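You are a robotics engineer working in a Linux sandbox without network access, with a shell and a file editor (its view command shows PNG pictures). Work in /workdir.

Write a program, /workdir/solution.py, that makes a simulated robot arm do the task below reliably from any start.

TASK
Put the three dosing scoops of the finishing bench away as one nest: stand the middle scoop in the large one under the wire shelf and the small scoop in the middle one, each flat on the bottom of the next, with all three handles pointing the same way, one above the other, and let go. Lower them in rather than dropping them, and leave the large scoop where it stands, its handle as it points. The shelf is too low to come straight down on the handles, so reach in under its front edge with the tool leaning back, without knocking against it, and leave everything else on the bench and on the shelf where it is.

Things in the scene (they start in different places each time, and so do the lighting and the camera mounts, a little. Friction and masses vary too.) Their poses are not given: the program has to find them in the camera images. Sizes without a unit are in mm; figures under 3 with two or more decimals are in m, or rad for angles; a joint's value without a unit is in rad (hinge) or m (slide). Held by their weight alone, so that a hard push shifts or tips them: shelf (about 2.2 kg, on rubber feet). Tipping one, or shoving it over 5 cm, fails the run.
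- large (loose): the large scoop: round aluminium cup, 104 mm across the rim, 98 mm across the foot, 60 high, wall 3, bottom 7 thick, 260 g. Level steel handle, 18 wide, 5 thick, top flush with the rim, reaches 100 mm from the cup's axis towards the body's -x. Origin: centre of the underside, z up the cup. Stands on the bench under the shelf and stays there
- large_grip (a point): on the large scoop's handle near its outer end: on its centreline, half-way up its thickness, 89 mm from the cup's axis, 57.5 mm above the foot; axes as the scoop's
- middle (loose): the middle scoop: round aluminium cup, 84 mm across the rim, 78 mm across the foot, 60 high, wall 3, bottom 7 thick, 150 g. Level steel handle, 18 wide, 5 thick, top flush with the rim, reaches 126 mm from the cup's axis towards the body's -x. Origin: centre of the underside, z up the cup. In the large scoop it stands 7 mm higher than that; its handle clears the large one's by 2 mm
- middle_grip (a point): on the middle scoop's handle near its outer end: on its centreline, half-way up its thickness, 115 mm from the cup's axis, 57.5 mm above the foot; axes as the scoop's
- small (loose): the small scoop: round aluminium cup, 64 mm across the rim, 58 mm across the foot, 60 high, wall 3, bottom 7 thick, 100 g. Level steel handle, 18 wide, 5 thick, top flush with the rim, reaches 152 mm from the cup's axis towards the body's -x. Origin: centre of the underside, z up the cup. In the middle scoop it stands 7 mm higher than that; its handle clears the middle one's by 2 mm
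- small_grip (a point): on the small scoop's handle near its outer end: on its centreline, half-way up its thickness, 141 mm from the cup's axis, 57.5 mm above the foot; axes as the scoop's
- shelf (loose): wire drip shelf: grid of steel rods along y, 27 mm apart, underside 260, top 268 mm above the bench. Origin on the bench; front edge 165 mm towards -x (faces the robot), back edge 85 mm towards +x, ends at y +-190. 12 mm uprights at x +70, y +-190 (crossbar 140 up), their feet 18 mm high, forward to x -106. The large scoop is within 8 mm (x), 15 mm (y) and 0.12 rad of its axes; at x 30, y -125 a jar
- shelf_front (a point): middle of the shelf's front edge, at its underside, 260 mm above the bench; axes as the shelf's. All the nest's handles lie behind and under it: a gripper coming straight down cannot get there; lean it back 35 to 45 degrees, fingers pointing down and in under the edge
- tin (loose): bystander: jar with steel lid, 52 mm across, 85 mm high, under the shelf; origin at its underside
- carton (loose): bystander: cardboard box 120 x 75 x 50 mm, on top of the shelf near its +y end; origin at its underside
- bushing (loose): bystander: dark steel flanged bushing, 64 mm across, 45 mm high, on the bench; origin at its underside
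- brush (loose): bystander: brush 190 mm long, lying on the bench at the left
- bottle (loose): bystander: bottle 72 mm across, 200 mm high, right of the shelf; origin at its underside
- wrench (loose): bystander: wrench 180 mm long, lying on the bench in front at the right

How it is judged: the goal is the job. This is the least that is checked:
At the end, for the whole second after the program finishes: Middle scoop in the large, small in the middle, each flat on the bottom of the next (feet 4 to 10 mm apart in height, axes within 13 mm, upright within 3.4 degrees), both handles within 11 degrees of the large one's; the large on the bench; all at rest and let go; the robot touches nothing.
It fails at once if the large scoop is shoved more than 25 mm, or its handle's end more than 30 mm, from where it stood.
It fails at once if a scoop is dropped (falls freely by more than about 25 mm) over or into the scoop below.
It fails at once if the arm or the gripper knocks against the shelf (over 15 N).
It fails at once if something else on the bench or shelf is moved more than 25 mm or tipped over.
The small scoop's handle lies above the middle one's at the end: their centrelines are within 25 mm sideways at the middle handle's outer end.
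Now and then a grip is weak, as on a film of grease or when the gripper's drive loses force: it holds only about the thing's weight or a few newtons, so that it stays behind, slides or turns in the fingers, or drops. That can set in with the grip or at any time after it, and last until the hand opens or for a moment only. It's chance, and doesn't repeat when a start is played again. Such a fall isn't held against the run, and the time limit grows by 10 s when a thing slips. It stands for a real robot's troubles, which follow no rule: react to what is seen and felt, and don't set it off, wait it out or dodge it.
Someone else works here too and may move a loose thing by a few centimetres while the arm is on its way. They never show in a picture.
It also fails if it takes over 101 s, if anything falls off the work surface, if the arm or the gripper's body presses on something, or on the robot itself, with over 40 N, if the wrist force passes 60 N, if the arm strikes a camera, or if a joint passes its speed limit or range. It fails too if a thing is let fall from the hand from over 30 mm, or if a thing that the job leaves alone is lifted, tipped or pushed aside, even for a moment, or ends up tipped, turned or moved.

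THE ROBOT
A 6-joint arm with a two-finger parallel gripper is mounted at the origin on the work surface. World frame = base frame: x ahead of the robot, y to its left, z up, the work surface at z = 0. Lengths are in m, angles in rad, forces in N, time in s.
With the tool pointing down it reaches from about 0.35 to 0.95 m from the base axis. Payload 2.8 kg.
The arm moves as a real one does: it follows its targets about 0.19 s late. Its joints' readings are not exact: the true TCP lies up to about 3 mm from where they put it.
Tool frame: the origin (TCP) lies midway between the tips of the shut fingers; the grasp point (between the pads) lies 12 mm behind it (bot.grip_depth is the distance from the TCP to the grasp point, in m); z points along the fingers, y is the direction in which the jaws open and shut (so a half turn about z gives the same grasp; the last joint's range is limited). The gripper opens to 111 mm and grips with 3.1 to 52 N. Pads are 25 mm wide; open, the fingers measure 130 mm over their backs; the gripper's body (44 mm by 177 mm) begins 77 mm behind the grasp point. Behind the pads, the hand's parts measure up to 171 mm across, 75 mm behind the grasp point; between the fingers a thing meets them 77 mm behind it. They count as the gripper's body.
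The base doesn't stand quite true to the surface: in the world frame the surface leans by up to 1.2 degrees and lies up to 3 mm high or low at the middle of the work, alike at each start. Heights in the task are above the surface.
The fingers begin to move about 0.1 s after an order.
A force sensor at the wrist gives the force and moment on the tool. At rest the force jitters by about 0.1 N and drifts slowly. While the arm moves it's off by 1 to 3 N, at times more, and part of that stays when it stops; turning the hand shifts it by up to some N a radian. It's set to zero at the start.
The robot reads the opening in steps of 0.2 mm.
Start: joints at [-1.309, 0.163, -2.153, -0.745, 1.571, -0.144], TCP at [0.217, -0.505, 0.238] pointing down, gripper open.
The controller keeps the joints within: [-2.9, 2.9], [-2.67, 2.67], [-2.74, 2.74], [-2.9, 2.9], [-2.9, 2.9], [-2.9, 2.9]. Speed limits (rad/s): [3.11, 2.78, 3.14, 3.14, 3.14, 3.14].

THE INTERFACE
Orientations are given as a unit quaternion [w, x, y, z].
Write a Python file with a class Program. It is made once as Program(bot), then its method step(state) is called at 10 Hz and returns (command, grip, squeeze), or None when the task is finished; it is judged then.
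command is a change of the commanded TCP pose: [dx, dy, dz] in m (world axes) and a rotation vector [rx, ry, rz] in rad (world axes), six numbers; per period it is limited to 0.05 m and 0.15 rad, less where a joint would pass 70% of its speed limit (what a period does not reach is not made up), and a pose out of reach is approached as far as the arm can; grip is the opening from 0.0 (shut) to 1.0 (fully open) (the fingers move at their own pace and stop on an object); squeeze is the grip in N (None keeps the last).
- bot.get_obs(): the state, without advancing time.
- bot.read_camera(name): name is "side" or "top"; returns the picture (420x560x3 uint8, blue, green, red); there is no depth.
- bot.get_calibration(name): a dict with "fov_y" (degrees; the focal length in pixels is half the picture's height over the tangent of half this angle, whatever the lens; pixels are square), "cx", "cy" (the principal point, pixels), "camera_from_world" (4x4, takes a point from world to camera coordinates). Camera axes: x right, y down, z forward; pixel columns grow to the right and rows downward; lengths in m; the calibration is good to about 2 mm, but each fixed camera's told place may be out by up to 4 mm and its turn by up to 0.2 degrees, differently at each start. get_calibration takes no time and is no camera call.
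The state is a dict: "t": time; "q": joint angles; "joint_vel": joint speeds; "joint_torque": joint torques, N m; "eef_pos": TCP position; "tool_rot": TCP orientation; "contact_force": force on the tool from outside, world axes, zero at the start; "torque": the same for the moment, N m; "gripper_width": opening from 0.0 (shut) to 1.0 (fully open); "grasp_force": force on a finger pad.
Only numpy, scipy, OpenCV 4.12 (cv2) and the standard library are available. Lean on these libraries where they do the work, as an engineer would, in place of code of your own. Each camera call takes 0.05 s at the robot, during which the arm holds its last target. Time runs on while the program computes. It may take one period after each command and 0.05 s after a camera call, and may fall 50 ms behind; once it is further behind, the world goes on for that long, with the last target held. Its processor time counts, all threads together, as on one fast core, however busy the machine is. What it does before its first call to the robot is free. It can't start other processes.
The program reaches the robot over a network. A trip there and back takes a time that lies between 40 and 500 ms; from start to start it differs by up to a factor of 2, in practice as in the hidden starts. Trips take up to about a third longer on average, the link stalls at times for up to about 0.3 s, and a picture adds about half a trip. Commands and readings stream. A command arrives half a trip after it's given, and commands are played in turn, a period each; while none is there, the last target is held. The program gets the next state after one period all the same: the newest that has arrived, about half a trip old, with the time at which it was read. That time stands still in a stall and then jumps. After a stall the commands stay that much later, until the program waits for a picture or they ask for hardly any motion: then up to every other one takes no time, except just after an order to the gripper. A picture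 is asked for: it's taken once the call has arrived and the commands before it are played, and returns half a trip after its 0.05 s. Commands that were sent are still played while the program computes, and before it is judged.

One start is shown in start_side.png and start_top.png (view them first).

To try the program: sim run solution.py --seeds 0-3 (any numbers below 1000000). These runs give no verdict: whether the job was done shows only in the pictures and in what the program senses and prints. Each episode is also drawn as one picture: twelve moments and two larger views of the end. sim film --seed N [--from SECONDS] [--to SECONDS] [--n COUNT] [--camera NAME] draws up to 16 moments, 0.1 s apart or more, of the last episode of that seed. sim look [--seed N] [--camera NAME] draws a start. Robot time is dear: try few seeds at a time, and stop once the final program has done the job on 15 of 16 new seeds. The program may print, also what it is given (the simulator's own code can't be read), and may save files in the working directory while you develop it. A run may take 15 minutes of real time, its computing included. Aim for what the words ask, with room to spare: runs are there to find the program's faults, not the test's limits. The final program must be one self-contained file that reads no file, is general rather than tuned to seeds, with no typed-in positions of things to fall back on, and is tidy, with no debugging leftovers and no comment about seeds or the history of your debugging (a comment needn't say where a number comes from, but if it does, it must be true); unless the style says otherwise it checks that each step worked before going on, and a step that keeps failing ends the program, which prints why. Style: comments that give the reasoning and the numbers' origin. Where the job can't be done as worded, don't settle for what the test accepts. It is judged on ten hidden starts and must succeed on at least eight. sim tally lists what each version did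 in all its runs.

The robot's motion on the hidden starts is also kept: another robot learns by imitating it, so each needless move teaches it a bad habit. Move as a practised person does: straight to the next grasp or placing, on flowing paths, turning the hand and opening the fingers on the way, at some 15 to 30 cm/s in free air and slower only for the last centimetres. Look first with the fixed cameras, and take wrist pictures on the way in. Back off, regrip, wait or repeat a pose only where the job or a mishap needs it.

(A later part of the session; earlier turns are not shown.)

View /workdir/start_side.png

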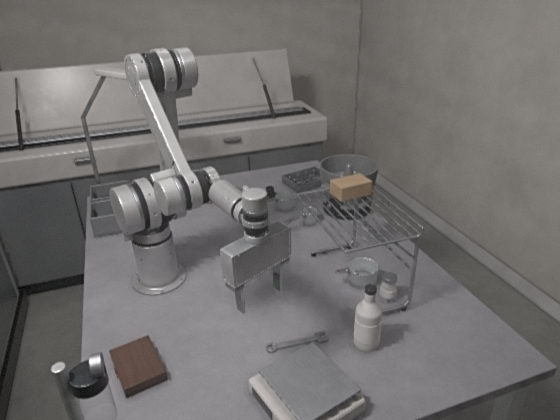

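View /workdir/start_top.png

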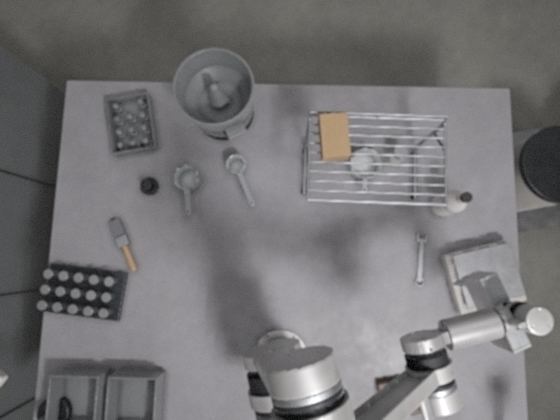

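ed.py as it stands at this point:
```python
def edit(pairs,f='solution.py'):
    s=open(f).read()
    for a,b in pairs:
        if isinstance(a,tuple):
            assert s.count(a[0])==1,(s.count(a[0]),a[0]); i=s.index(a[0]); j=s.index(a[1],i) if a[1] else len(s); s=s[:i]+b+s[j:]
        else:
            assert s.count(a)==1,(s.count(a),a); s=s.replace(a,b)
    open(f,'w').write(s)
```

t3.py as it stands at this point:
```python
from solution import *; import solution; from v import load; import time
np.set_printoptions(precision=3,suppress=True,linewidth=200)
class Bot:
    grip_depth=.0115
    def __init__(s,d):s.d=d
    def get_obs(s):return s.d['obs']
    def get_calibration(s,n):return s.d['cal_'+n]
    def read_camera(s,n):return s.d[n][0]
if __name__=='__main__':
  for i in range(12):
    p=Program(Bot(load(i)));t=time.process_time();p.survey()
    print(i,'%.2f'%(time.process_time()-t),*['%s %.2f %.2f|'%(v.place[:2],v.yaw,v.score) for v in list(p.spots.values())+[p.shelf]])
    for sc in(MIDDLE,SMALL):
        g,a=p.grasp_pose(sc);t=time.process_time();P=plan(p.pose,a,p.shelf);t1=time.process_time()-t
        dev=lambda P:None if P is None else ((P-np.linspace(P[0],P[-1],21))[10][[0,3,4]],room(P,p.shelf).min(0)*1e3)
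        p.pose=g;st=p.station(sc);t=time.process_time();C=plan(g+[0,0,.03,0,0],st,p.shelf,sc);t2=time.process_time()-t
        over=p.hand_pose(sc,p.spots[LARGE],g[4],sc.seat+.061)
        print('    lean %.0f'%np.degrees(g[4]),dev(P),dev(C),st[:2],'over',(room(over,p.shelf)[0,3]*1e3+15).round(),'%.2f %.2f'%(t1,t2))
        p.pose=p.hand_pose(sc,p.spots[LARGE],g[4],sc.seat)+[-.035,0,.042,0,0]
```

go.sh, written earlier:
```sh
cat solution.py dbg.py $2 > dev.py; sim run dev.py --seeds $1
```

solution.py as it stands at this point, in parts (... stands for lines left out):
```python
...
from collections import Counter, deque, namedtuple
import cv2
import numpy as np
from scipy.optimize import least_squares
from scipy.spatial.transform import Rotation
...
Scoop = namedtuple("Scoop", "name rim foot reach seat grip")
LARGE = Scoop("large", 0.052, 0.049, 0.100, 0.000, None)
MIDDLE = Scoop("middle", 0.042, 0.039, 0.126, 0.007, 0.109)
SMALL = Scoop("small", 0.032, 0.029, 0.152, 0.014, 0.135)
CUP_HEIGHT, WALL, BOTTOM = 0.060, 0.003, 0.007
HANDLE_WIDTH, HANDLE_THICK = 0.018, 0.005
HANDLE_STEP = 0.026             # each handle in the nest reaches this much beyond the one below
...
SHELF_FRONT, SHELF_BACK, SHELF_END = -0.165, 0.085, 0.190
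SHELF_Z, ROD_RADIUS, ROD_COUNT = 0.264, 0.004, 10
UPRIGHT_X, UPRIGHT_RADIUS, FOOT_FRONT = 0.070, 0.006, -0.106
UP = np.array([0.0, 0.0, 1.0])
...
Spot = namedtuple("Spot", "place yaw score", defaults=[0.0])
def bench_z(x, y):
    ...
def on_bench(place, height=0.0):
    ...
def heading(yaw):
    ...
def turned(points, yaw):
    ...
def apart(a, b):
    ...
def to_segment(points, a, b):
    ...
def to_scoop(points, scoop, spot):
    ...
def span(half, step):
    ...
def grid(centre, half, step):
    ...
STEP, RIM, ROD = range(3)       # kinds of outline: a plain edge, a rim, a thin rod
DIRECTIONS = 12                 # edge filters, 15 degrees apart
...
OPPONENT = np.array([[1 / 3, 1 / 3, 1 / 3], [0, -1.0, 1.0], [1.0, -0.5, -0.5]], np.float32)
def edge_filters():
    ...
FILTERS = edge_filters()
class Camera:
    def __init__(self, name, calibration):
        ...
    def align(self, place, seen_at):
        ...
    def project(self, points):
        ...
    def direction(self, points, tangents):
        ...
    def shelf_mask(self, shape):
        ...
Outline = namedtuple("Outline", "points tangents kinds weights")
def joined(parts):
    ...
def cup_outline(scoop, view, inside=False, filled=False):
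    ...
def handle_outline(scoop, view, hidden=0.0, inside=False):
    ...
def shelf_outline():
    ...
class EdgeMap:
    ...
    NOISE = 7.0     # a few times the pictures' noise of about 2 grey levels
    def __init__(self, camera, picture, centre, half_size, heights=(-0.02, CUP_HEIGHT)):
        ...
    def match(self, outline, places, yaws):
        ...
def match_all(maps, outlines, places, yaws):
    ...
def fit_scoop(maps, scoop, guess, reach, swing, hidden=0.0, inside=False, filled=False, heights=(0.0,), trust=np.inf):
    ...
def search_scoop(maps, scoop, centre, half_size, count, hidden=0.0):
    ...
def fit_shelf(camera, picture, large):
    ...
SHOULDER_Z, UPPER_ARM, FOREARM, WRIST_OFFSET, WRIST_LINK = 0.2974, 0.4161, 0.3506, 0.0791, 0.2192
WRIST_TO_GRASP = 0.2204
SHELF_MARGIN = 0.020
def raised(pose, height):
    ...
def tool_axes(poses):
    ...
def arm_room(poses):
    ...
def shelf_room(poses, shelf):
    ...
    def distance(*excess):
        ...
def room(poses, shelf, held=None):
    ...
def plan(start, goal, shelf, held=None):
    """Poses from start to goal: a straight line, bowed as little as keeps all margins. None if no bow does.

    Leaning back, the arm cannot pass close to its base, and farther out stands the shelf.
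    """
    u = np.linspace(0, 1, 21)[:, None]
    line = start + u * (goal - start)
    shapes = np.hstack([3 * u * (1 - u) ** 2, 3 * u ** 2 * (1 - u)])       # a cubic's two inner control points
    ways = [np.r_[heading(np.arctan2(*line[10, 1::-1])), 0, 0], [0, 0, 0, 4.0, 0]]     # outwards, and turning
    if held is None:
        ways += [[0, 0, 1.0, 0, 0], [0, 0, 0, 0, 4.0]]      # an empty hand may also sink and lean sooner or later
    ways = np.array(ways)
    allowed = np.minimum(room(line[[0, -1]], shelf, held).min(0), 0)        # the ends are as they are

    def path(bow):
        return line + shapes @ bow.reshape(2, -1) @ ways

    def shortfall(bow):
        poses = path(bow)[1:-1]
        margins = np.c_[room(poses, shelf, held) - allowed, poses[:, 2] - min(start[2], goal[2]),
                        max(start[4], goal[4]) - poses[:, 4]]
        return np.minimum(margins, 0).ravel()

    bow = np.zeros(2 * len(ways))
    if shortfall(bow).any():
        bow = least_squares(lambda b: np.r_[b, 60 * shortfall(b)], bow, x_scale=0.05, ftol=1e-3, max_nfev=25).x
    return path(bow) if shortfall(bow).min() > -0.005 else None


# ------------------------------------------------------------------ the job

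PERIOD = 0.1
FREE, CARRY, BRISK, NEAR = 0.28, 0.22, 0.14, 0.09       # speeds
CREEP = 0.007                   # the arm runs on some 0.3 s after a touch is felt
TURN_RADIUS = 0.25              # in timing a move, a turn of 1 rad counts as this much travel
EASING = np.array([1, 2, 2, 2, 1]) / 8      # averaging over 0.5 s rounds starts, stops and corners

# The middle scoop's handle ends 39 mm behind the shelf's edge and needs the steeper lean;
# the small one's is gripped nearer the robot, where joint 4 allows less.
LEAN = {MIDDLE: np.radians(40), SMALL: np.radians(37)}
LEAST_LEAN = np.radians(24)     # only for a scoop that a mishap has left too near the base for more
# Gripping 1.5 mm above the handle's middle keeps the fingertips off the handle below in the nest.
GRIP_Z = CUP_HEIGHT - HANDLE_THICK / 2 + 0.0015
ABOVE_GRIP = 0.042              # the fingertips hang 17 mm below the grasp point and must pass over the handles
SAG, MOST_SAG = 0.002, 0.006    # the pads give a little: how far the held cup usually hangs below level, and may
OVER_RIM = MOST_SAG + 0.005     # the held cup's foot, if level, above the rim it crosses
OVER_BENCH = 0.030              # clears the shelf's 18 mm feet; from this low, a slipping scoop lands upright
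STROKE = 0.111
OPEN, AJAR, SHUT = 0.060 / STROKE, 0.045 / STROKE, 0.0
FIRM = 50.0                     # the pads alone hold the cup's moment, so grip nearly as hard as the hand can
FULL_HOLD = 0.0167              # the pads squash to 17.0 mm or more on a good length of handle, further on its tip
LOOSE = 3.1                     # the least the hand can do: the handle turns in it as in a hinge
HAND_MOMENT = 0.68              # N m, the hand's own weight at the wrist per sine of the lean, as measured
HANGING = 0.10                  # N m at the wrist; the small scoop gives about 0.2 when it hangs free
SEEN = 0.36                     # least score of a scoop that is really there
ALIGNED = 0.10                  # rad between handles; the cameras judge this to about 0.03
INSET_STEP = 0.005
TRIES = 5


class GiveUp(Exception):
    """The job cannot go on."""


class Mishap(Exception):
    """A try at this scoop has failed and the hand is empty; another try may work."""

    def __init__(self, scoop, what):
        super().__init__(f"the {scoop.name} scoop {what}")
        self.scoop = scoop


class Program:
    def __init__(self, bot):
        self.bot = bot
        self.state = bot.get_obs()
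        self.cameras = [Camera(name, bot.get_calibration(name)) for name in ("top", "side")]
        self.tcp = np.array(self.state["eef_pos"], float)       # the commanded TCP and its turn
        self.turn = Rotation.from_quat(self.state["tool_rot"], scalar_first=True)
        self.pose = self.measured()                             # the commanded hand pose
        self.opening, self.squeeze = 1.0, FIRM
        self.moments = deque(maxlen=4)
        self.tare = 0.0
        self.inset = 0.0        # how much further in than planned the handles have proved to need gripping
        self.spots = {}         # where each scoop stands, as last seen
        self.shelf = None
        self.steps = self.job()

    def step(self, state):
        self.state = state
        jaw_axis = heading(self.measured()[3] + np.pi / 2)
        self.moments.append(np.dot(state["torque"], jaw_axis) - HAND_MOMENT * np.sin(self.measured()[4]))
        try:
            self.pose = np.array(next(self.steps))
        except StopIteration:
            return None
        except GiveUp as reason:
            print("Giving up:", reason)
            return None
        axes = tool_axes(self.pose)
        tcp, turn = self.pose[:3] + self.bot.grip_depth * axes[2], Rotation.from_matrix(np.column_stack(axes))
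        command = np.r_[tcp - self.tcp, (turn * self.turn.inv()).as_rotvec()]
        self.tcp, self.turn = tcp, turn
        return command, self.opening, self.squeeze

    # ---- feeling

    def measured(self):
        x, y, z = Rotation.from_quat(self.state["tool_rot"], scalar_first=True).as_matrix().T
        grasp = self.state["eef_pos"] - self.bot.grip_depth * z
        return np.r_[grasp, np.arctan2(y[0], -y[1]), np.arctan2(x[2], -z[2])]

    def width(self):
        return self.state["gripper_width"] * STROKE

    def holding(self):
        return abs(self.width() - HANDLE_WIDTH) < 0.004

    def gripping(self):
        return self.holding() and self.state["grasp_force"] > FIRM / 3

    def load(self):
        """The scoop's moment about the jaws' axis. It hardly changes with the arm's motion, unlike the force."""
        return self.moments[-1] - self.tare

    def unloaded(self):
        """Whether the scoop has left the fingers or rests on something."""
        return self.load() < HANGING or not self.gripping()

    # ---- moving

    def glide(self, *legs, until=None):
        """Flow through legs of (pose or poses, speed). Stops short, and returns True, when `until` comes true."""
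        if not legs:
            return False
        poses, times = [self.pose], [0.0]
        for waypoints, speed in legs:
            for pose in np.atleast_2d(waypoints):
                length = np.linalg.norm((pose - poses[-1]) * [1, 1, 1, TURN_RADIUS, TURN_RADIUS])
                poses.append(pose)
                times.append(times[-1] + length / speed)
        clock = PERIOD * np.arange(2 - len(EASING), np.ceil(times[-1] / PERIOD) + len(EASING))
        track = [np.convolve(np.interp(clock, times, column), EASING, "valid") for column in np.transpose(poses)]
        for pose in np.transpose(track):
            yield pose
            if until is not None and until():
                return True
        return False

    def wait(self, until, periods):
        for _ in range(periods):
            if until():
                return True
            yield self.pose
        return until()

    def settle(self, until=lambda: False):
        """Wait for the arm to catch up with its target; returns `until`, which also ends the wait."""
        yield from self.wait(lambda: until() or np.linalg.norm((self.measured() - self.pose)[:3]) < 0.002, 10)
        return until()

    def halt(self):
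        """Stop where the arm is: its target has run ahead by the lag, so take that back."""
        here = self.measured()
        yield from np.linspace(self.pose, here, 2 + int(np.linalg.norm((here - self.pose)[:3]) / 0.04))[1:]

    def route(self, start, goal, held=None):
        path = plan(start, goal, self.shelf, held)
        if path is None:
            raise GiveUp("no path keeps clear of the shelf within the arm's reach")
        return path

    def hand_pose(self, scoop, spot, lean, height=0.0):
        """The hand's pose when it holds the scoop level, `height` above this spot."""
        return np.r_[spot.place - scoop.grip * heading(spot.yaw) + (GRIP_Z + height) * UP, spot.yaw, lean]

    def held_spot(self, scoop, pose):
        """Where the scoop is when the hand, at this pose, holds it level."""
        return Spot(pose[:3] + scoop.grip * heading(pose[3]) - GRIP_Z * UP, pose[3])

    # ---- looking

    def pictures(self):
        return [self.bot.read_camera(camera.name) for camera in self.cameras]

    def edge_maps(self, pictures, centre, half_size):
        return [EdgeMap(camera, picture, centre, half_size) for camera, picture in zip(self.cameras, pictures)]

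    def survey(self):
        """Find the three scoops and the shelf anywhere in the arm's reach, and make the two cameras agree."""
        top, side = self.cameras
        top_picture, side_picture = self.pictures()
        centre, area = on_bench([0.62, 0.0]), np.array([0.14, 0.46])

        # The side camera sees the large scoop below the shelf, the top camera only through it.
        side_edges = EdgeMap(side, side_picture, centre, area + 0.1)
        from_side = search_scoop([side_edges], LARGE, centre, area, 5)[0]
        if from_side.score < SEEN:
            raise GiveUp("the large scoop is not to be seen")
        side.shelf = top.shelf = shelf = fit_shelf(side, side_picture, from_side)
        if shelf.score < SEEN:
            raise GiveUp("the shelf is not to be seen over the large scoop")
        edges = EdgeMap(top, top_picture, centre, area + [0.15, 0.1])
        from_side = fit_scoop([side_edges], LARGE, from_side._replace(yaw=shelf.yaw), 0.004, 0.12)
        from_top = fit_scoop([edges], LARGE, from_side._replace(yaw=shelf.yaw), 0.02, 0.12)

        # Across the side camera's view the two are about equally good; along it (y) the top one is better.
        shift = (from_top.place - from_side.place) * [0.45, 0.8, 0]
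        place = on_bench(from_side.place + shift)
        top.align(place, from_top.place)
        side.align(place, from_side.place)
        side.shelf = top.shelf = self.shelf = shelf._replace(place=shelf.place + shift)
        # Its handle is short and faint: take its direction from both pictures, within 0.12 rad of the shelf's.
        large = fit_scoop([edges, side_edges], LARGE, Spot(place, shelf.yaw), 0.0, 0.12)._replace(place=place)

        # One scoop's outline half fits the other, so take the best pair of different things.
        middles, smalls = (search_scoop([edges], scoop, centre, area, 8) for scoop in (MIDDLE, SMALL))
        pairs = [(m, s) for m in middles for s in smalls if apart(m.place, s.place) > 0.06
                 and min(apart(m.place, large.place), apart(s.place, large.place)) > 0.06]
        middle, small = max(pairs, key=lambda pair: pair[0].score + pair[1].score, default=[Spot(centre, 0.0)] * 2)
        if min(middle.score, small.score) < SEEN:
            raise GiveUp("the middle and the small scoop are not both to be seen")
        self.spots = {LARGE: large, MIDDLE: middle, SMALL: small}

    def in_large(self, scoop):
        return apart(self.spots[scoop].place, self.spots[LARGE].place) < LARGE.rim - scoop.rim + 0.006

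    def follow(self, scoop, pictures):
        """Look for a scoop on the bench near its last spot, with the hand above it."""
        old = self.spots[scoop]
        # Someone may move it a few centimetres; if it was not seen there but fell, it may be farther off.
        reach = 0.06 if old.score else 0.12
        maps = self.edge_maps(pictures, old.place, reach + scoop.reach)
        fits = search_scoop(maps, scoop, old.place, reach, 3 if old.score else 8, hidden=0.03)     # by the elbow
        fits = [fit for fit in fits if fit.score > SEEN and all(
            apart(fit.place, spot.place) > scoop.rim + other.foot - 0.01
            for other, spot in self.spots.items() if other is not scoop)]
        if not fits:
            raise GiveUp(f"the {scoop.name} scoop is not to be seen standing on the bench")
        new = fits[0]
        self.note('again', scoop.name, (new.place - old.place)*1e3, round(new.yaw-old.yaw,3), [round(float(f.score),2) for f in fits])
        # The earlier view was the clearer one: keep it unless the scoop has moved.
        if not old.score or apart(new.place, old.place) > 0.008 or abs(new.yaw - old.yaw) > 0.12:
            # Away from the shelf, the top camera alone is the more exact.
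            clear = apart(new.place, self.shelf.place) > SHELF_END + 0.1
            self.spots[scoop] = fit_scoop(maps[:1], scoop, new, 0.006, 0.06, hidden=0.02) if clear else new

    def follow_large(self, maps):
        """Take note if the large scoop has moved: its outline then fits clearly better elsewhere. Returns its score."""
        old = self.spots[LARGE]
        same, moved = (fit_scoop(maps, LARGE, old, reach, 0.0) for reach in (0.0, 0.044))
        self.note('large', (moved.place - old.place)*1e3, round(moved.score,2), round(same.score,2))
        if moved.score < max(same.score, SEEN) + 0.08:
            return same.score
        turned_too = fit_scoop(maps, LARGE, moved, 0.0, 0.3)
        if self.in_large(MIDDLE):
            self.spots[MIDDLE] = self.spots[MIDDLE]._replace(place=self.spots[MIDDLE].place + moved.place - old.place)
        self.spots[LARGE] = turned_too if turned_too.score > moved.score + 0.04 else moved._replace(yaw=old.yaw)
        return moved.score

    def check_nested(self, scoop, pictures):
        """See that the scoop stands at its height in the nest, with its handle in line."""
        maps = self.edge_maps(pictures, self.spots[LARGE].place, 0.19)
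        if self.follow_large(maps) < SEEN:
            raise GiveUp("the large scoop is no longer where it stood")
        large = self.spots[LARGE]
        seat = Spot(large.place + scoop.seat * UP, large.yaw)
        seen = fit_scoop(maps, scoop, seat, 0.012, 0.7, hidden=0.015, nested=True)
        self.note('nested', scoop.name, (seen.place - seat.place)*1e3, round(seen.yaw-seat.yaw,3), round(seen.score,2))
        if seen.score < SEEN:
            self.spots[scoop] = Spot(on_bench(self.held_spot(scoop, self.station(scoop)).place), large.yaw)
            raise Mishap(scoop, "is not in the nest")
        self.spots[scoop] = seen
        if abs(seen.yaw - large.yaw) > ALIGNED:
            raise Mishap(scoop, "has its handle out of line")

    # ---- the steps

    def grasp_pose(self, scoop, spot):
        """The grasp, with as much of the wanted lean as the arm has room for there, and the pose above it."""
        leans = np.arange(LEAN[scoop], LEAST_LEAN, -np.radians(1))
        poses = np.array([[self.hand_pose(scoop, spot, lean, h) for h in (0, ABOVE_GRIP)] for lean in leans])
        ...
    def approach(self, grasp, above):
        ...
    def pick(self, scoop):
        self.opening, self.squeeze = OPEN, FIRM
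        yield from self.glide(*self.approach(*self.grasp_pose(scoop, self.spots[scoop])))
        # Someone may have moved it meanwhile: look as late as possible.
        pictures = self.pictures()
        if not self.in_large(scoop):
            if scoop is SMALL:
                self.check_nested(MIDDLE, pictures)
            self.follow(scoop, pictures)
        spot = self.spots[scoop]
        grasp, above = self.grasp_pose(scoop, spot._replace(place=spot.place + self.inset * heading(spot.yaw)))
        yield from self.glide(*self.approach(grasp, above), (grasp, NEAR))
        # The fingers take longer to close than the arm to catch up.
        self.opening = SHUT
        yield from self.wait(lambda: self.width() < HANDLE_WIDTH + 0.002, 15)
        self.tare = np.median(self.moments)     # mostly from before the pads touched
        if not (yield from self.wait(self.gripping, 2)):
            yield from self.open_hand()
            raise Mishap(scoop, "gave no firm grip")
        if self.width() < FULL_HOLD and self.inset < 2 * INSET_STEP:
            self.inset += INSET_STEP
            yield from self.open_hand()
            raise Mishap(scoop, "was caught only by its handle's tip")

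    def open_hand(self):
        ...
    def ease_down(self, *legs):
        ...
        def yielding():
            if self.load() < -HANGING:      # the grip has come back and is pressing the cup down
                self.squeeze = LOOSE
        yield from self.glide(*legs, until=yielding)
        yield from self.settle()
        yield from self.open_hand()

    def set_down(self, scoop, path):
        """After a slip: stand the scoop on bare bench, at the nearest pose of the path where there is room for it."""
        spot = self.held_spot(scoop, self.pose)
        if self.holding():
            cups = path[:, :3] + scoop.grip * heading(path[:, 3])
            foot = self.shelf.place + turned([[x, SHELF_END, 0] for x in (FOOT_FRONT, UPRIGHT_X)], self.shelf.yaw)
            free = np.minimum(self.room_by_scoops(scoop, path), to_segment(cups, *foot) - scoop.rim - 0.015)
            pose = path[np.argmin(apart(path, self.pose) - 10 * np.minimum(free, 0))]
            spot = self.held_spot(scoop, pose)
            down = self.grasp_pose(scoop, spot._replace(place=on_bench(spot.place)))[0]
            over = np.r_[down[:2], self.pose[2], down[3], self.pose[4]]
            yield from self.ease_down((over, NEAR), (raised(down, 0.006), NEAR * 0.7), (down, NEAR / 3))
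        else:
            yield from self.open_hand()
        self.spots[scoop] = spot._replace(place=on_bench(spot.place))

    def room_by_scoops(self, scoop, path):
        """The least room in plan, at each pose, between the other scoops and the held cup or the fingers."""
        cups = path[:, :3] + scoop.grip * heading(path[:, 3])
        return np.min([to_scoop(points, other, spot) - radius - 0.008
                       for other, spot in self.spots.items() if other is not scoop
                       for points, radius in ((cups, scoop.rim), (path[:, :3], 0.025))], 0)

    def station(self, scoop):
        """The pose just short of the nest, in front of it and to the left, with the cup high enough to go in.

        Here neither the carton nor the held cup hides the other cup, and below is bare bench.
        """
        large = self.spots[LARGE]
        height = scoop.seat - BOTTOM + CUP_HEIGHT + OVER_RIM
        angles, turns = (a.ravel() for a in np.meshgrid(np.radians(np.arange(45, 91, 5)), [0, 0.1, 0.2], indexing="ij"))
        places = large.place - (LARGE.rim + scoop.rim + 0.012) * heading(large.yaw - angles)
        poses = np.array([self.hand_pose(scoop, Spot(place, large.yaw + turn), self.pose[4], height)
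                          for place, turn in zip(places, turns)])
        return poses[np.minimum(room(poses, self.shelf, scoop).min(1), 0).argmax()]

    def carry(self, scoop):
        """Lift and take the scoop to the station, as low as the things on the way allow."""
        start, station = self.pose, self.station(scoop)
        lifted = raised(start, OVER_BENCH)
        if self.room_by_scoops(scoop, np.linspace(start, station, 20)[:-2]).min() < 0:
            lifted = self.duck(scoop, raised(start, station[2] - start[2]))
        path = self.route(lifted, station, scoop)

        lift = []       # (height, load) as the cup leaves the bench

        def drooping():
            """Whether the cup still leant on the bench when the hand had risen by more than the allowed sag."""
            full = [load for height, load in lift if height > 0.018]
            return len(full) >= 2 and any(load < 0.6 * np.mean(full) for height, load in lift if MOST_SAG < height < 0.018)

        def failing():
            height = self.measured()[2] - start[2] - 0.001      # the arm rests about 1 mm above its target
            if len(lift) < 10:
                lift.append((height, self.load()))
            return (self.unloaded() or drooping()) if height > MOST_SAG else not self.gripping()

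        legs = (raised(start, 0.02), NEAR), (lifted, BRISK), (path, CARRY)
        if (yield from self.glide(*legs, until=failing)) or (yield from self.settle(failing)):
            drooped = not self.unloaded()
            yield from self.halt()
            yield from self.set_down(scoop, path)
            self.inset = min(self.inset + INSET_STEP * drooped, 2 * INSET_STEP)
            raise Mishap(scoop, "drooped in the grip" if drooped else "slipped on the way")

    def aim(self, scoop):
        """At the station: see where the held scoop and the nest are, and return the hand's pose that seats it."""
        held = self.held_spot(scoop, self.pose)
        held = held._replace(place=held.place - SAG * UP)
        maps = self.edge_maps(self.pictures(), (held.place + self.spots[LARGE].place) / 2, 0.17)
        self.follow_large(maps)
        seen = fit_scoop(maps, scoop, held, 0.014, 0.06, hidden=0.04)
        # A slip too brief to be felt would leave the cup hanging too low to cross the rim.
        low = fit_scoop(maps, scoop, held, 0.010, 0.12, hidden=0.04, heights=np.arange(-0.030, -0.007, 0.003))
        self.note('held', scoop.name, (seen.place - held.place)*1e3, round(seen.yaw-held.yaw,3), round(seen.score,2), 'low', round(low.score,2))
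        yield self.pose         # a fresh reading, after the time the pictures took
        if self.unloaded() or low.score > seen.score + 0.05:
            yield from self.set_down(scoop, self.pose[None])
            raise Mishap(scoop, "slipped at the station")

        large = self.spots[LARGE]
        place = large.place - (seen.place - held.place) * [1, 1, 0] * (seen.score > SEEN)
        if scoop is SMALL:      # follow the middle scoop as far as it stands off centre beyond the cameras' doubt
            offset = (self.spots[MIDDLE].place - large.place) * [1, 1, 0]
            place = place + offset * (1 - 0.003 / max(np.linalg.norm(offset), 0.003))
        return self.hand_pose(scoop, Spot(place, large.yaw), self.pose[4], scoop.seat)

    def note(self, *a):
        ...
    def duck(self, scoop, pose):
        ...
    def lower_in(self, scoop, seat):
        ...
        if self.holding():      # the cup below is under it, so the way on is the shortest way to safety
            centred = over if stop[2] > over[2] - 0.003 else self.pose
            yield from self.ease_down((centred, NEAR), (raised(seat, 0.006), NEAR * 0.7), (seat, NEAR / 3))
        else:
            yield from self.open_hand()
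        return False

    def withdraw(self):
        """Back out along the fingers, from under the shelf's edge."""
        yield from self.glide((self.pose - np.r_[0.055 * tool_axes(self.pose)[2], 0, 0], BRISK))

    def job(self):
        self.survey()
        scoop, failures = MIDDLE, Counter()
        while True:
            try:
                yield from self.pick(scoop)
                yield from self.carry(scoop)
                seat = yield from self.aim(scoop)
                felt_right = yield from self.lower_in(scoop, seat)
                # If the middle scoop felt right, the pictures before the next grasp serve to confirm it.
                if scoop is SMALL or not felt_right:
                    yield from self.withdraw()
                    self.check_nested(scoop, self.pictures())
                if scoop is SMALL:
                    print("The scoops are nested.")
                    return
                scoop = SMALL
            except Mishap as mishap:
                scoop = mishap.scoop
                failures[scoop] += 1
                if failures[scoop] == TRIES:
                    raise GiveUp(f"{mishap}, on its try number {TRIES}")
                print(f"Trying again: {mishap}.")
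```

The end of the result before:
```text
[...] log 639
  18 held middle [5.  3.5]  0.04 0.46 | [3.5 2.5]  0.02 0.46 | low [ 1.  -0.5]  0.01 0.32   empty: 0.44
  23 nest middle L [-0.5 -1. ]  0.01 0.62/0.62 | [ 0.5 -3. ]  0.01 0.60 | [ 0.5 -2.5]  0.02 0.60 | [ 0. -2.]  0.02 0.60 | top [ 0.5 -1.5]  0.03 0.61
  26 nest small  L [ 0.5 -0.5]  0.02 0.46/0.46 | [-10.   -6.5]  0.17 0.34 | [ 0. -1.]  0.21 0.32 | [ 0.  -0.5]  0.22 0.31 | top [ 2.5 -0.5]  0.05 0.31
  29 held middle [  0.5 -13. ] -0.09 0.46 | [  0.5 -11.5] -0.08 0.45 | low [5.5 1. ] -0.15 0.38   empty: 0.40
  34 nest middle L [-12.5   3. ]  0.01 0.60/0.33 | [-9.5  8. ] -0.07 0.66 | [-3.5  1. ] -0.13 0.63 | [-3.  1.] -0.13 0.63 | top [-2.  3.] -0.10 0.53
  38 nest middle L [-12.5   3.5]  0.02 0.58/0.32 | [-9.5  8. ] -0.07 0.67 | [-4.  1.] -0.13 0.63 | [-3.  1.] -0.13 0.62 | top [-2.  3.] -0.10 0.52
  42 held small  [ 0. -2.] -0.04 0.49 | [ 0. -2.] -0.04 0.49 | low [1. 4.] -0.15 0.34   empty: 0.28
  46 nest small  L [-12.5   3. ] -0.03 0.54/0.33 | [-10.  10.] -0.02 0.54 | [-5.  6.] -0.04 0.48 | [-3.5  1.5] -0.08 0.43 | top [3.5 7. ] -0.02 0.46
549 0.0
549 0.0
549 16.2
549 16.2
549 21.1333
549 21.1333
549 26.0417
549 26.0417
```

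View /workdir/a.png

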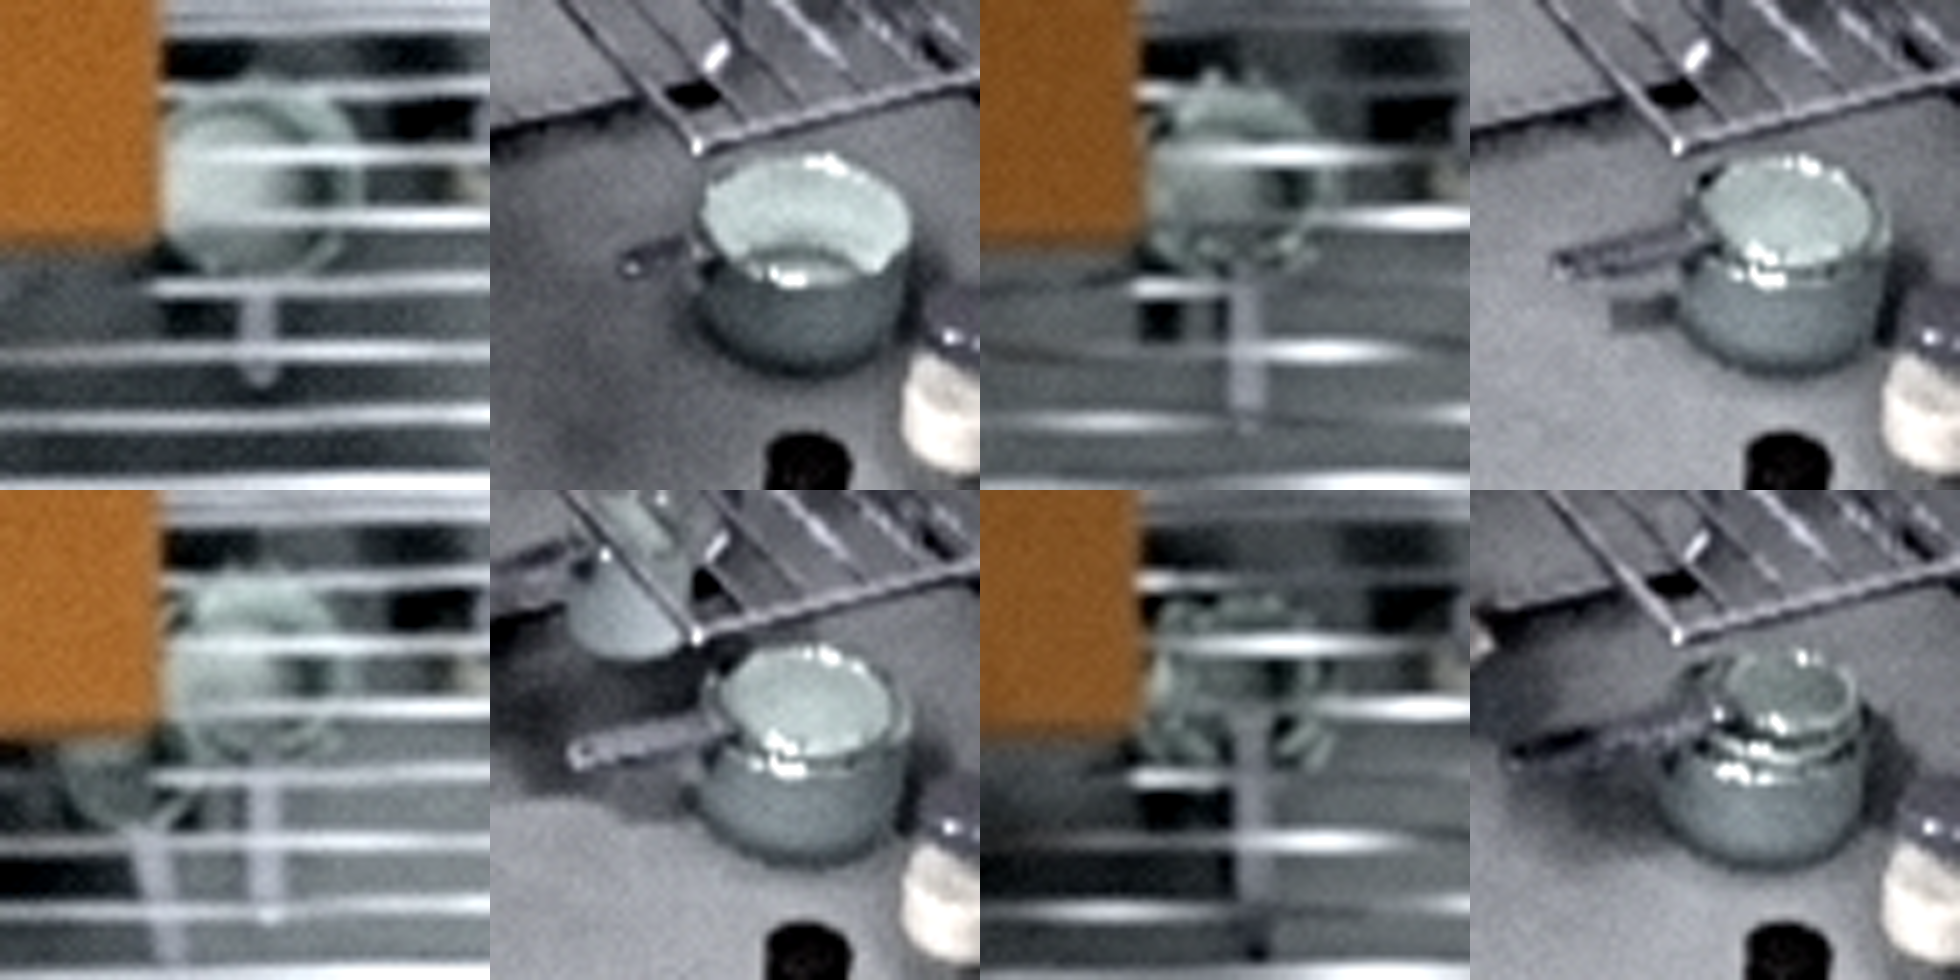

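```bash
cd /workdir; python3 - <<'E'
from ed import edit
edit([
(("    def follow(self","    # ---- the steps"),
'''    def on_open_bench(self, scoop, maps, centre, reach):
        """The best pose of the scoop around this place that is clear of the other scoops."""
        fits = search_scoop(maps, scoop, centre, reach, 5, hidden=0.03)
        return next((fit for fit in fits if all(
            apart(fit.place, spot.place) > scoop.rim + other.foot - 0.01
            for other, spot in self.spots.items() if other is not scoop)), Spot(centre, 0.0))

    def follow(self, scoop, pictures):
        """Look for a scoop on the bench at its last spot and around it; the elbow above hides the handle's end."""
        old = self.spots[scoop]
        reach = 0.06 if old.score else 0.11     # someone may move it a few centimetres; a fall may take it farther
        maps = self.edge_maps(pictures, old.place, reach + scoop.reach)
        here = fit_scoop(maps, scoop, old, 0.012, 0.06, hidden=0.03, trust=0.01)
        new = self.on_open_bench(scoop, maps, old.place, reach)
        self.note('again', scoop.name, (here.place - old.place)*1e3, round(here.score,2), (new.place - old.place)*1e3, round(new.yaw-old.yaw,3), round(new.score,2))
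        if new.score < here.score + 0.04:
            new = here
        if new.score < SEEN:
            raise GiveUp(f"the {scoop.name} scoop is not to be seen standing on the bench")
        # An earlier view without the arm in it was the clearer one: keep it unless the scoop has moved.
        if old.score and apart(new.place, old.place) < 0.008 and abs(new.yaw - old.yaw) < 0.12:
            return
        # Away from the shelf the top camera alone is the more exact.
        clear = apart(new.place, self.shelf.place) > SHELF_END + 0.1
        self.spots[scoop] = fit_scoop(maps[:1], scoop, new, 0.006, 0.06, hidden=0.02) if clear else new

    def follow_large(self, maps):
        """Take note if the large scoop has moved: its outline then fits clearly better elsewhere."""
        old, filled = self.spots[LARGE], self.in_large(MIDDLE)
        same, moved = (fit_scoop(maps, LARGE, old, reach, 0.0, hidden=0.02 * filled, filled=filled)
                       for reach in (0.0, 0.044))
        self.note('large', (moved.place - old.place)*1e3, round(moved.score,2), round(same.score,2))
        if moved.score < SEEN:
            raise GiveUp("the large scoop is no longer to be seen where it stood")
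        if moved.score > max(same.score, SEEN) + 0.04:
            yaw = old.yaw
            if filled:
                self.spots[MIDDLE] = self.spots[MIDDLE]._replace(place=self.spots[MIDDLE].place + moved.place - old.place)
            elif (swung := fit_scoop(maps, LARGE, moved, 0.0, 0.3)).score > moved.score + 0.04:
                yaw = swung.yaw
            self.spots[LARGE] = moved._replace(yaw=yaw)

    def check_nested(self, scoop, pictures):
        """See that the scoop stands in the nest with its handle in line."""
        maps = self.edge_maps(pictures, self.spots[LARGE].place, 0.19)
        self.follow_large(maps)
        large = self.spots[LARGE]
        seat = Spot(large.place + scoop.seat * UP, large.yaw)
        # Rims inside rims are easily mixed up, so hold the fit near the centre.
        seen = fit_scoop(maps, scoop, seat, 0.010, 0.7, inside=True, trust=0.006)
        self.note('nested', scoop.name, (seen.place - seat.place)*1e3, round(seen.yaw-seat.yaw,3), round(seen.score,2))
        if seen.score < PLAINLY_SEEN:
            fallen = self.on_open_bench(scoop, self.edge_maps(pictures, large.place, 0.3), large.place, 0.15)
            if fallen.score > PLAINLY_SEEN:
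                self.spots[scoop] = fallen
                raise Mishap(scoop, "fell beside the nest")
        if seen.score < SEEN:
            raise GiveUp(f"the {scoop.name} scoop is neither flat in the nest nor standing beside it")
        self.spots[scoop] = seen
        if abs(seen.yaw - large.yaw) > ALIGNED:
            raise Mishap(scoop, "has its handle out of line")

'''),
("< LARGE.rim - scoop.rim + 0.006","< LARGE.rim - scoop.rim + 0.010"),
(("HANGING = 0.10 ","INSET_STEP = "),
'''HANGING = 0.12                  # N m at the wrist; hanging free, the small scoop gives over 0.2, resting under 0.1
SEEN, PLAINLY_SEEN = 0.36, 0.47     # match scores: a scoop that is there gives 0.4 to 0.9, bare clutter mostly less
ALIGNED = 0.12                  # rad between handles: 11 degrees less the cameras' doubt of about 4
'''),
(("    def unloaded(self","    # ---- moving"),
'''    def unloaded(self):
        """Whether the scoop has left the fingers or rests on something. A jerk alone dips one reading a little."""
        loads = np.array(self.moments)[-2:] - self.tare
        return loads[-1] < 0.6 * HANGING or loads.max() < HANGING or not self.gripping()

'''),
(("        self.state = state\n","        try:\n            self.pose = np"),
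'''        fresh = state["t"] > self.state["t"]
        self.state = state
        if fresh:
            yaw, lean = self.measured()[3:]
            self.moments.append(np.dot(state["torque"], heading(yaw + np.pi / 2)) - HAND_MOMENT * np.sin(lean))
'''),
("deque(maxlen=4)","deque([0.0], maxlen=4)"),
(("    def set_down(","    def room_by_scoops("),
'''    def set_down(self, scoop, path):
        """After a slip on the path to the station: stand the scoop on bare bench in view of the cameras.

        That is the station once the cup is past the shelf's foot, else the nearest free place before the shelf.
        """
        def before_shelf(poses):
            cups = poses[..., :3] + scoop.grip * heading(poses[..., 3])
            return turned(cups - self.shelf.place, -self.shelf.yaw)[..., 1] - SHELF_END

        pose = self.pose
        if self.holding():
            free = np.minimum(self.room_by_scoops(scoop, path), before_shelf(path) - scoop.rim - 0.02)
            pose = path[np.argmin(apart(path, pose) - 10 * np.minimum(free, 0)) if before_shelf(pose) > 0 else -1]
        spot = self.held_spot(scoop, pose)
        self.spots[scoop] = spot = spot._replace(place=on_bench(spot.place))
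        if self.holding():
            down = self.grasp_pose(scoop, spot)[0]
            over = np.r_[down[:2], self.pose[2], down[3], self.pose[4]]
            yield from self.ease_down((over, NEAR), (raised(down, 0.006), NEAR * 0.7), (down, NEAR / 3))
        else:
            yield from self.open_hand()

'''),
(("        angles, turns = (a.ravel()","    def carry("),
'''        angles, turns = (a.ravel() for a in np.meshgrid(np.radians(np.arange(45, 91, 5)), [0, 0.05, 0.1, 0.15, 0.2]))
        places = large.place - (LARGE.rim + scoop.rim + 0.012) * heading(large.yaw - angles)
        poses = np.array([self.hand_pose(scoop, Spot(place, large.yaw + turn), self.pose[4], height)
                          for place, turn in zip(places, turns)])
        # As far to the front as the arm has room for; a turn of the hand buys room, but only take one that is on the way.
        detour = np.maximum(poses[:, 3] - max(self.pose[3], large.yaw), 0)
        cost = angles + 0.5 * turns + 2 * detour - 1000 * np.minimum(room(poses, self.shelf, scoop).min(1), 0)
        return poses[cost.argmin()]

'''),
("[0, 0, 0, 4.0, 0]]","[0, 0, 0, 2.0, 0]]"),
("            lifted = self.duck(scoop, raised(start, station[2] - start[2]))\n","            lifted[2] = station[2]\n"),
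(("        seen = fit_scoop(maps, scoop, held,","        self.note('held'"),
'''        seen = fit_scoop(maps, scoop, held, 0.024, 0.09, hidden=0.04, trust=0.015)
        # A slip too brief to be felt would leave the cup hanging too low to cross the rim.
        low = fit_scoop(maps, scoop, held, 0.010, 0.12, hidden=0.04, heights=np.arange(-0.04, -0.009, 0.003), trust=0.008)
'''),
(("        large = self.spots[LARGE]\n        place = large.place - (seen","    def note("),
'''        large = self.spots[LARGE]
        seen = seen if seen.score > SEEN else held      # unseen, it is still felt to hang where it was gripped
        error = (seen.place - held.place) * [1, 1, 0]
        # The handle may sit askew between the soft pads; believe that as far as both cup and handle show it.
        skew = np.median([0, error @ heading(held.yaw + np.pi / 2) / scoop.grip, seen.yaw - held.yaw])
        place = large.place - error
        if scoop is SMALL:      # follow the middle scoop as far as it stands off centre beyond the cameras' doubt
            offset = (self.spots[MIDDLE].place - large.place) * [1, 1, 0]
            place = place + offset * (1 - 0.002 / max(np.linalg.norm(offset), 0.002))
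        return self.hand_pose(scoop, Spot(place, large.yaw - skew), self.pose[4], scoop.seat)

'''),
("    def withdraw(self):",'''    def straighten(self, scoop):
        """Turn a scoop that stands in the nest about its own axis, just off the bottom, until its handle is in line."""
        spot = self.held_spot(scoop, self.pose)._replace(yaw=self.spots[LARGE].yaw)
        seat = self.hand_pose(scoop, spot, self.pose[4])
        yield from self.ease_down(([raised(self.pose, MOST_SAG), raised(seat, MOST_SAG)], NEAR / 2), (seat, NEAR / 4))

    def withdraw(self):'''),
('''                yield from self.carry(scoop)
                seat = yield from self.aim(scoop)
                felt_right = yield from self.lower_in(scoop, seat)
''','''                if self.in_large(scoop):
                    yield from self.straighten(scoop)
                    felt_right = False
                else:
                    yield from self.carry(scoop)
                    seat = yield from self.aim(scoop)
                    felt_right = yield from self.lower_in(scoop, seat)
'''),
('''        pictures = self.pictures()
        if not self.in_large(scoop):
''','''        if not self.in_large(scoop):
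            pictures = self.pictures()
'''),
])
E
python3 t3.py | cut -c1-230 | grep -v "^[0-9]" | head -24
cat > x3.py <<'E'
PLAN={'639':[('middle','carry','y<.26',99,True),('small','lower_in','d<.097',99,True)],
'242':[('middle','lower_in','d<.101',99,True),('small','lower_in','z<.06',99,True)],
'017':[('middle','lower_in','d<.08',.3,True),('small','carry','y<.24',.3,True)],
'549':[('middle','carry','y<.55',99,True),('small','lower_in','d<.02',.2,True)]}
E
for s in 4-6 8; do bash go.sh $s inj.py x3.py; done
```

```text
seed 4: ran (44.43 s, 0.27 s of it while the program computed)
  peaks (forces smoothed over 0.04 s; joint_speed as a share of its limit): {'wrist_N': 3.85, 'joint_speed': 0.26}
  printed:
    /workdir/logs/639.pkl
    4.4 again middle [-2.5     0.5    -0.0387] 0.49 [-2.5     1.     -0.0362] 0.07 0.49
    Trying again: the middle scoop slipped on the way.
    10.9 again middle [0.   2.   0.01] 0.63 [2.    2.    0.043] 0.013 0.63
    Trying again: the middle scoop slipped on the way.
    14.1 again middle [0.     0.5    0.0025] 0.61 [0.     0.5    0.0025] -0.002 0.61
    16.7 INJECT ('middle', 'carry', 'y<.26', 99, True)
    Trying again: the middle scoop slipped on the way.
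    19.0 again middle [1.5    2.     0.0348] 0.57 [1.5    2.     0.0348] 0.018 0.57
    22.1 large [ 1.5    -1.      0.0198] 0.64 0.64
    22.1 held middle [3.5    2.     0.0677] 0.038 0.5 low 0.35
    25.1 touch [ 0.1363 -0.4378 -0.1278] -0.13
    27.7 large [-0.5    -0.5    -0.0108] 0.61 0.61
    27.7 nested middle [-0.5    -1.5    -0.0157] -0.008 0.66
    27.7 again small [0.5    1.     0.0133] 0.65 [0.5    1.     0.0133] -0.007 0.65
    32.1 large [ 0.     -0.5    -0.0025] 0.5 0.5
    32.1 held small [3.     0.     0.0495] -0.015 0.44 low 0.37
    32.5 INJECT ('small', 'lower_in', 'd<.097', 99, True)
    32.6 touch [-56.1771  75.3139  64.4126] 0.05
    Trying again: the small scoop slipped short of the nest.
    35.4 large [ 0.     -0.5    -0.0025] 0.54 0.54
    35.4 nested middle [ 0.    -1.    -0.005] 0.0 0.54
    35.4 again small [-2.      1.5    -0.0255] 0.44 [-2.      1.5    -0.0255] 0.01 0.44
    38.5 large [ 0.     -0.5    -0.0025] 0.49 0.49
    38.5 held small [ 1.5    -2.      0.0147] -0.022 0.47 low 0.37
    41.6 touch [ 0.0285 -1.0008  0.4729] 0.04
    42.8 large [-1.    -1.5   -0.024] 0.49 0.49
    42.8 nested small [ 0.5    -2.     -0.0017] -0.03 0.52
    The scoops are nested.
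seed 5: ran (38.6 s, 0.22 s of it while the program computed)
  peaks (forces smoothed over 0.04 s; joint_speed as a share of its limit): {'wrist_N': 5.04, 'joint_speed': 0.31}
  printed:
    /workdir/logs/242.pkl
    3.9 again middle [-1.    -0.5   -0.019] 0.59 [-1.    -0.5   -0.019] 0.017 0.59
    8.5 large [1.    0.5   0.019] 0.6 0.6
    8.5 held middle [-10.     -13.5     -0.2325] -0.068 0.44 low 0.54
    Trying again: the middle scoop slipped at the station.
    11.1 again middle [-2.      1.5    -0.0255] 0.66 [-2.      1.5    -0.0255] -0.015 0.66
    13.9 large [1.     0.     0.0165] 0.6 0.6
    13.9 held middle [0.5    0.5    0.0108] -0.06 0.58 low 0.39
    14.8 INJECT ('middle', 'lower_in', 'd<.101', 99, True)
    14.9 touch [-53.4741  69.8448  62.797 ] 0.02
    Trying again: the middle scoop slipped short of the nest.
    18.1 again middle [-1.5     2.5    -0.0122] 0.64 [-1.5     2.5    -0.0122] 0.03 0.64
    20.9 large [0.5    0.     0.0083] 0.59 0.59
    20.9 held middle [1.    0.5   0.019] 0.023 0.57 low 0.36
    24.1 touch [ 0.0628 -0.3693 -1.0443] -0.27
    27.2 large [-0.5    -0.5    -0.0108] 0.6 0.6
    27.2 nested middle [1.5    1.5    0.0322] 0.052 0.47
    27.2 again small [-1.5     0.     -0.0247] 0.65 [-2.      0.5    -0.0305] 0.008 0.65
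    32.3 large [-1.     -1.     -0.0215] 0.55 0.55
    32.3 held small [-1.     3.5    0.001] 0.022 0.48 low 0.35
    34.4 INJECT ('small', 'lower_in', 'z<.06', 99, True)
    34.5 touch [-0.0837 -0.1155 36.1778] -0.01
    36.9 large [-1.5    -0.5    -0.0272] 0.61 0.61
    36.9 nested small [-2.     -0.5    -0.0355] 0.0 0.58
    The scoops are nested.
seed 6: ran (34.31 s, 0.24 s of it while the program computed)
  peaks (forces smoothed over 0.04 s; joint_speed as a share of its limit): {'wrist_N': 3.08, 'joint_speed': 0.3}
  printed:
    /workdir/logs/017.pkl
    4.0 again middle [ 0.    -1.    -0.005] 0.54 [ 0.     -1.5    -0.0075] -0.025 0.54
    8.6 large [ 1.     -1.      0.0115] 0.41 0.41
    8.6 held middle [4.5    1.5    0.0817] -0.008 0.5 low 0.31
    9.8 INJECT ('middle', 'lower_in', 'd<.08', 0.3, True)
    10.0 touch [-32.6592  35.9249  62.7475] 0.01
    13.5 large [ 2.5    16.      0.1213] 0.41 0.32
    13.5 nested middle [ -0.5    -12.      -0.0682] 0.068 0.57
    16.4 large [-10.     -17.5     -0.2525] 0.57 0.45
    16.4 nested middle [4.5    2.     0.0843] 0.038 0.65
    16.4 again small [ 0.5    -1.      0.0033] 0.58 [ 0.5    -1.      0.0033] -0.015 0.58
    21.1 INJECT ('small', 'carry', 'y<.24', 0.3, True)
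    Trying again: the small scoop slipped on the way.
    24.9 large [2.     1.5    0.0405] 0.42 0.42
    24.9 nested middle [4.     1.5    0.0735] 0.03 0.54
    24.9 again small [3.     0.     0.0495] 0.61 [3.     0.     0.0495] 0.015 0.61
    27.8 large [-1.     -1.     -0.0215] 0.42 0.42
    27.8 held small [-1.5    -0.5    -0.0273] 0.008 0.53 low 0.42
    31.0 touch [ 0.2114 -0.7124  0.6941] 0.06
    32.4 large [ 0.5    -1.      0.0033] 0.44 0.44
    32.4 nested small [3.5    1.5    0.0653] 0.015 0.55
    The scoops are nested.
seed 4 drawn, picture: /workdir/pics/film_33_4.png
seed 5 drawn, picture: /workdir/pics/film_33_5.png
seed 6 drawn, picture: /workdir/pics/film_33_6.png
3 run
seed 8: ran (36.77 s, 0.14 s of it while the program computed)
  peaks (forces smoothed over 0.04 s; joint_speed as a share of its limit): {'wrist_N': 3.27, 'joint_speed': 0.3}; upsets: ['middle was moved 16 mm at 4.3 s']
  printed:
    /workdir/logs/549.pkl
    4.4 again middle [ 8.     10.5     0.1845] 0.59 [ 9.5    11.5     0.2142] -0.005 0.6
    7.9 INJECT ('middle', 'carry', 'y<.55', 99, True)
    Trying again: the middle scoop slipped on the way.
    10.7 again middle [ 2.5    -1.      0.0363] 0.6 [ 2.5    -1.      0.0363] -0.009 0.6
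    Trying again: the middle scoop slipped on the way.
    14.0 again middle [ 0.5    -0.5     0.0058] 0.59 [ 0.5    -0.5     0.0058] -0.007 0.59
    19.2 large [0. 0. 0.] 0.65 0.65
    19.2 held middle [ 2.5    -0.5     0.0388] 0.015 0.54 low 0.39
    22.5 touch [ 0.2289 -0.579   0.3068] 0.07
    25.1 large [-2.5    -1.     -0.0462] 0.46 0.46
    25.1 nested middle [-0.5    -2.     -0.0182] 0.015 0.64
    25.1 again small [ 2.5    -3.5     0.0238] 0.21 [  9.    -27.5     0.011] -0.108 0.6
    29.9 large [-1.5    -1.     -0.0297] 0.43 0.43
    29.9 held small [ 4.     -3.5     0.0485] -0.03 0.52 low 0.45
    31.6 INJECT ('small', 'lower_in', 'd<.02', 0.2, True)
    31.8 touch [-1.0418  1.4697 64.7773] 0.01
    35.0 large [-13.5      0.      -0.2227] 0.53 0.3
    35.0 nested small [ 8.5    -0.5     0.1378] 0.008 0.53
    The scoops are nested.
seed 8 drawn, picture: /workdir/pics/film_34_8.png
1 run
Traceback (most recent call last):
  File "/workdir/t3.py", line 14, in <module>
    g,a=p.grasp_pose(sc);t=time.process_time();P=plan(p.pose,a,p.shelf);t1=time.process_time()-t
        ~~~~~~~~~~~~^^^^
TypeError: Program.grasp_pose() missing 1 required positional argument: 'spot'
```

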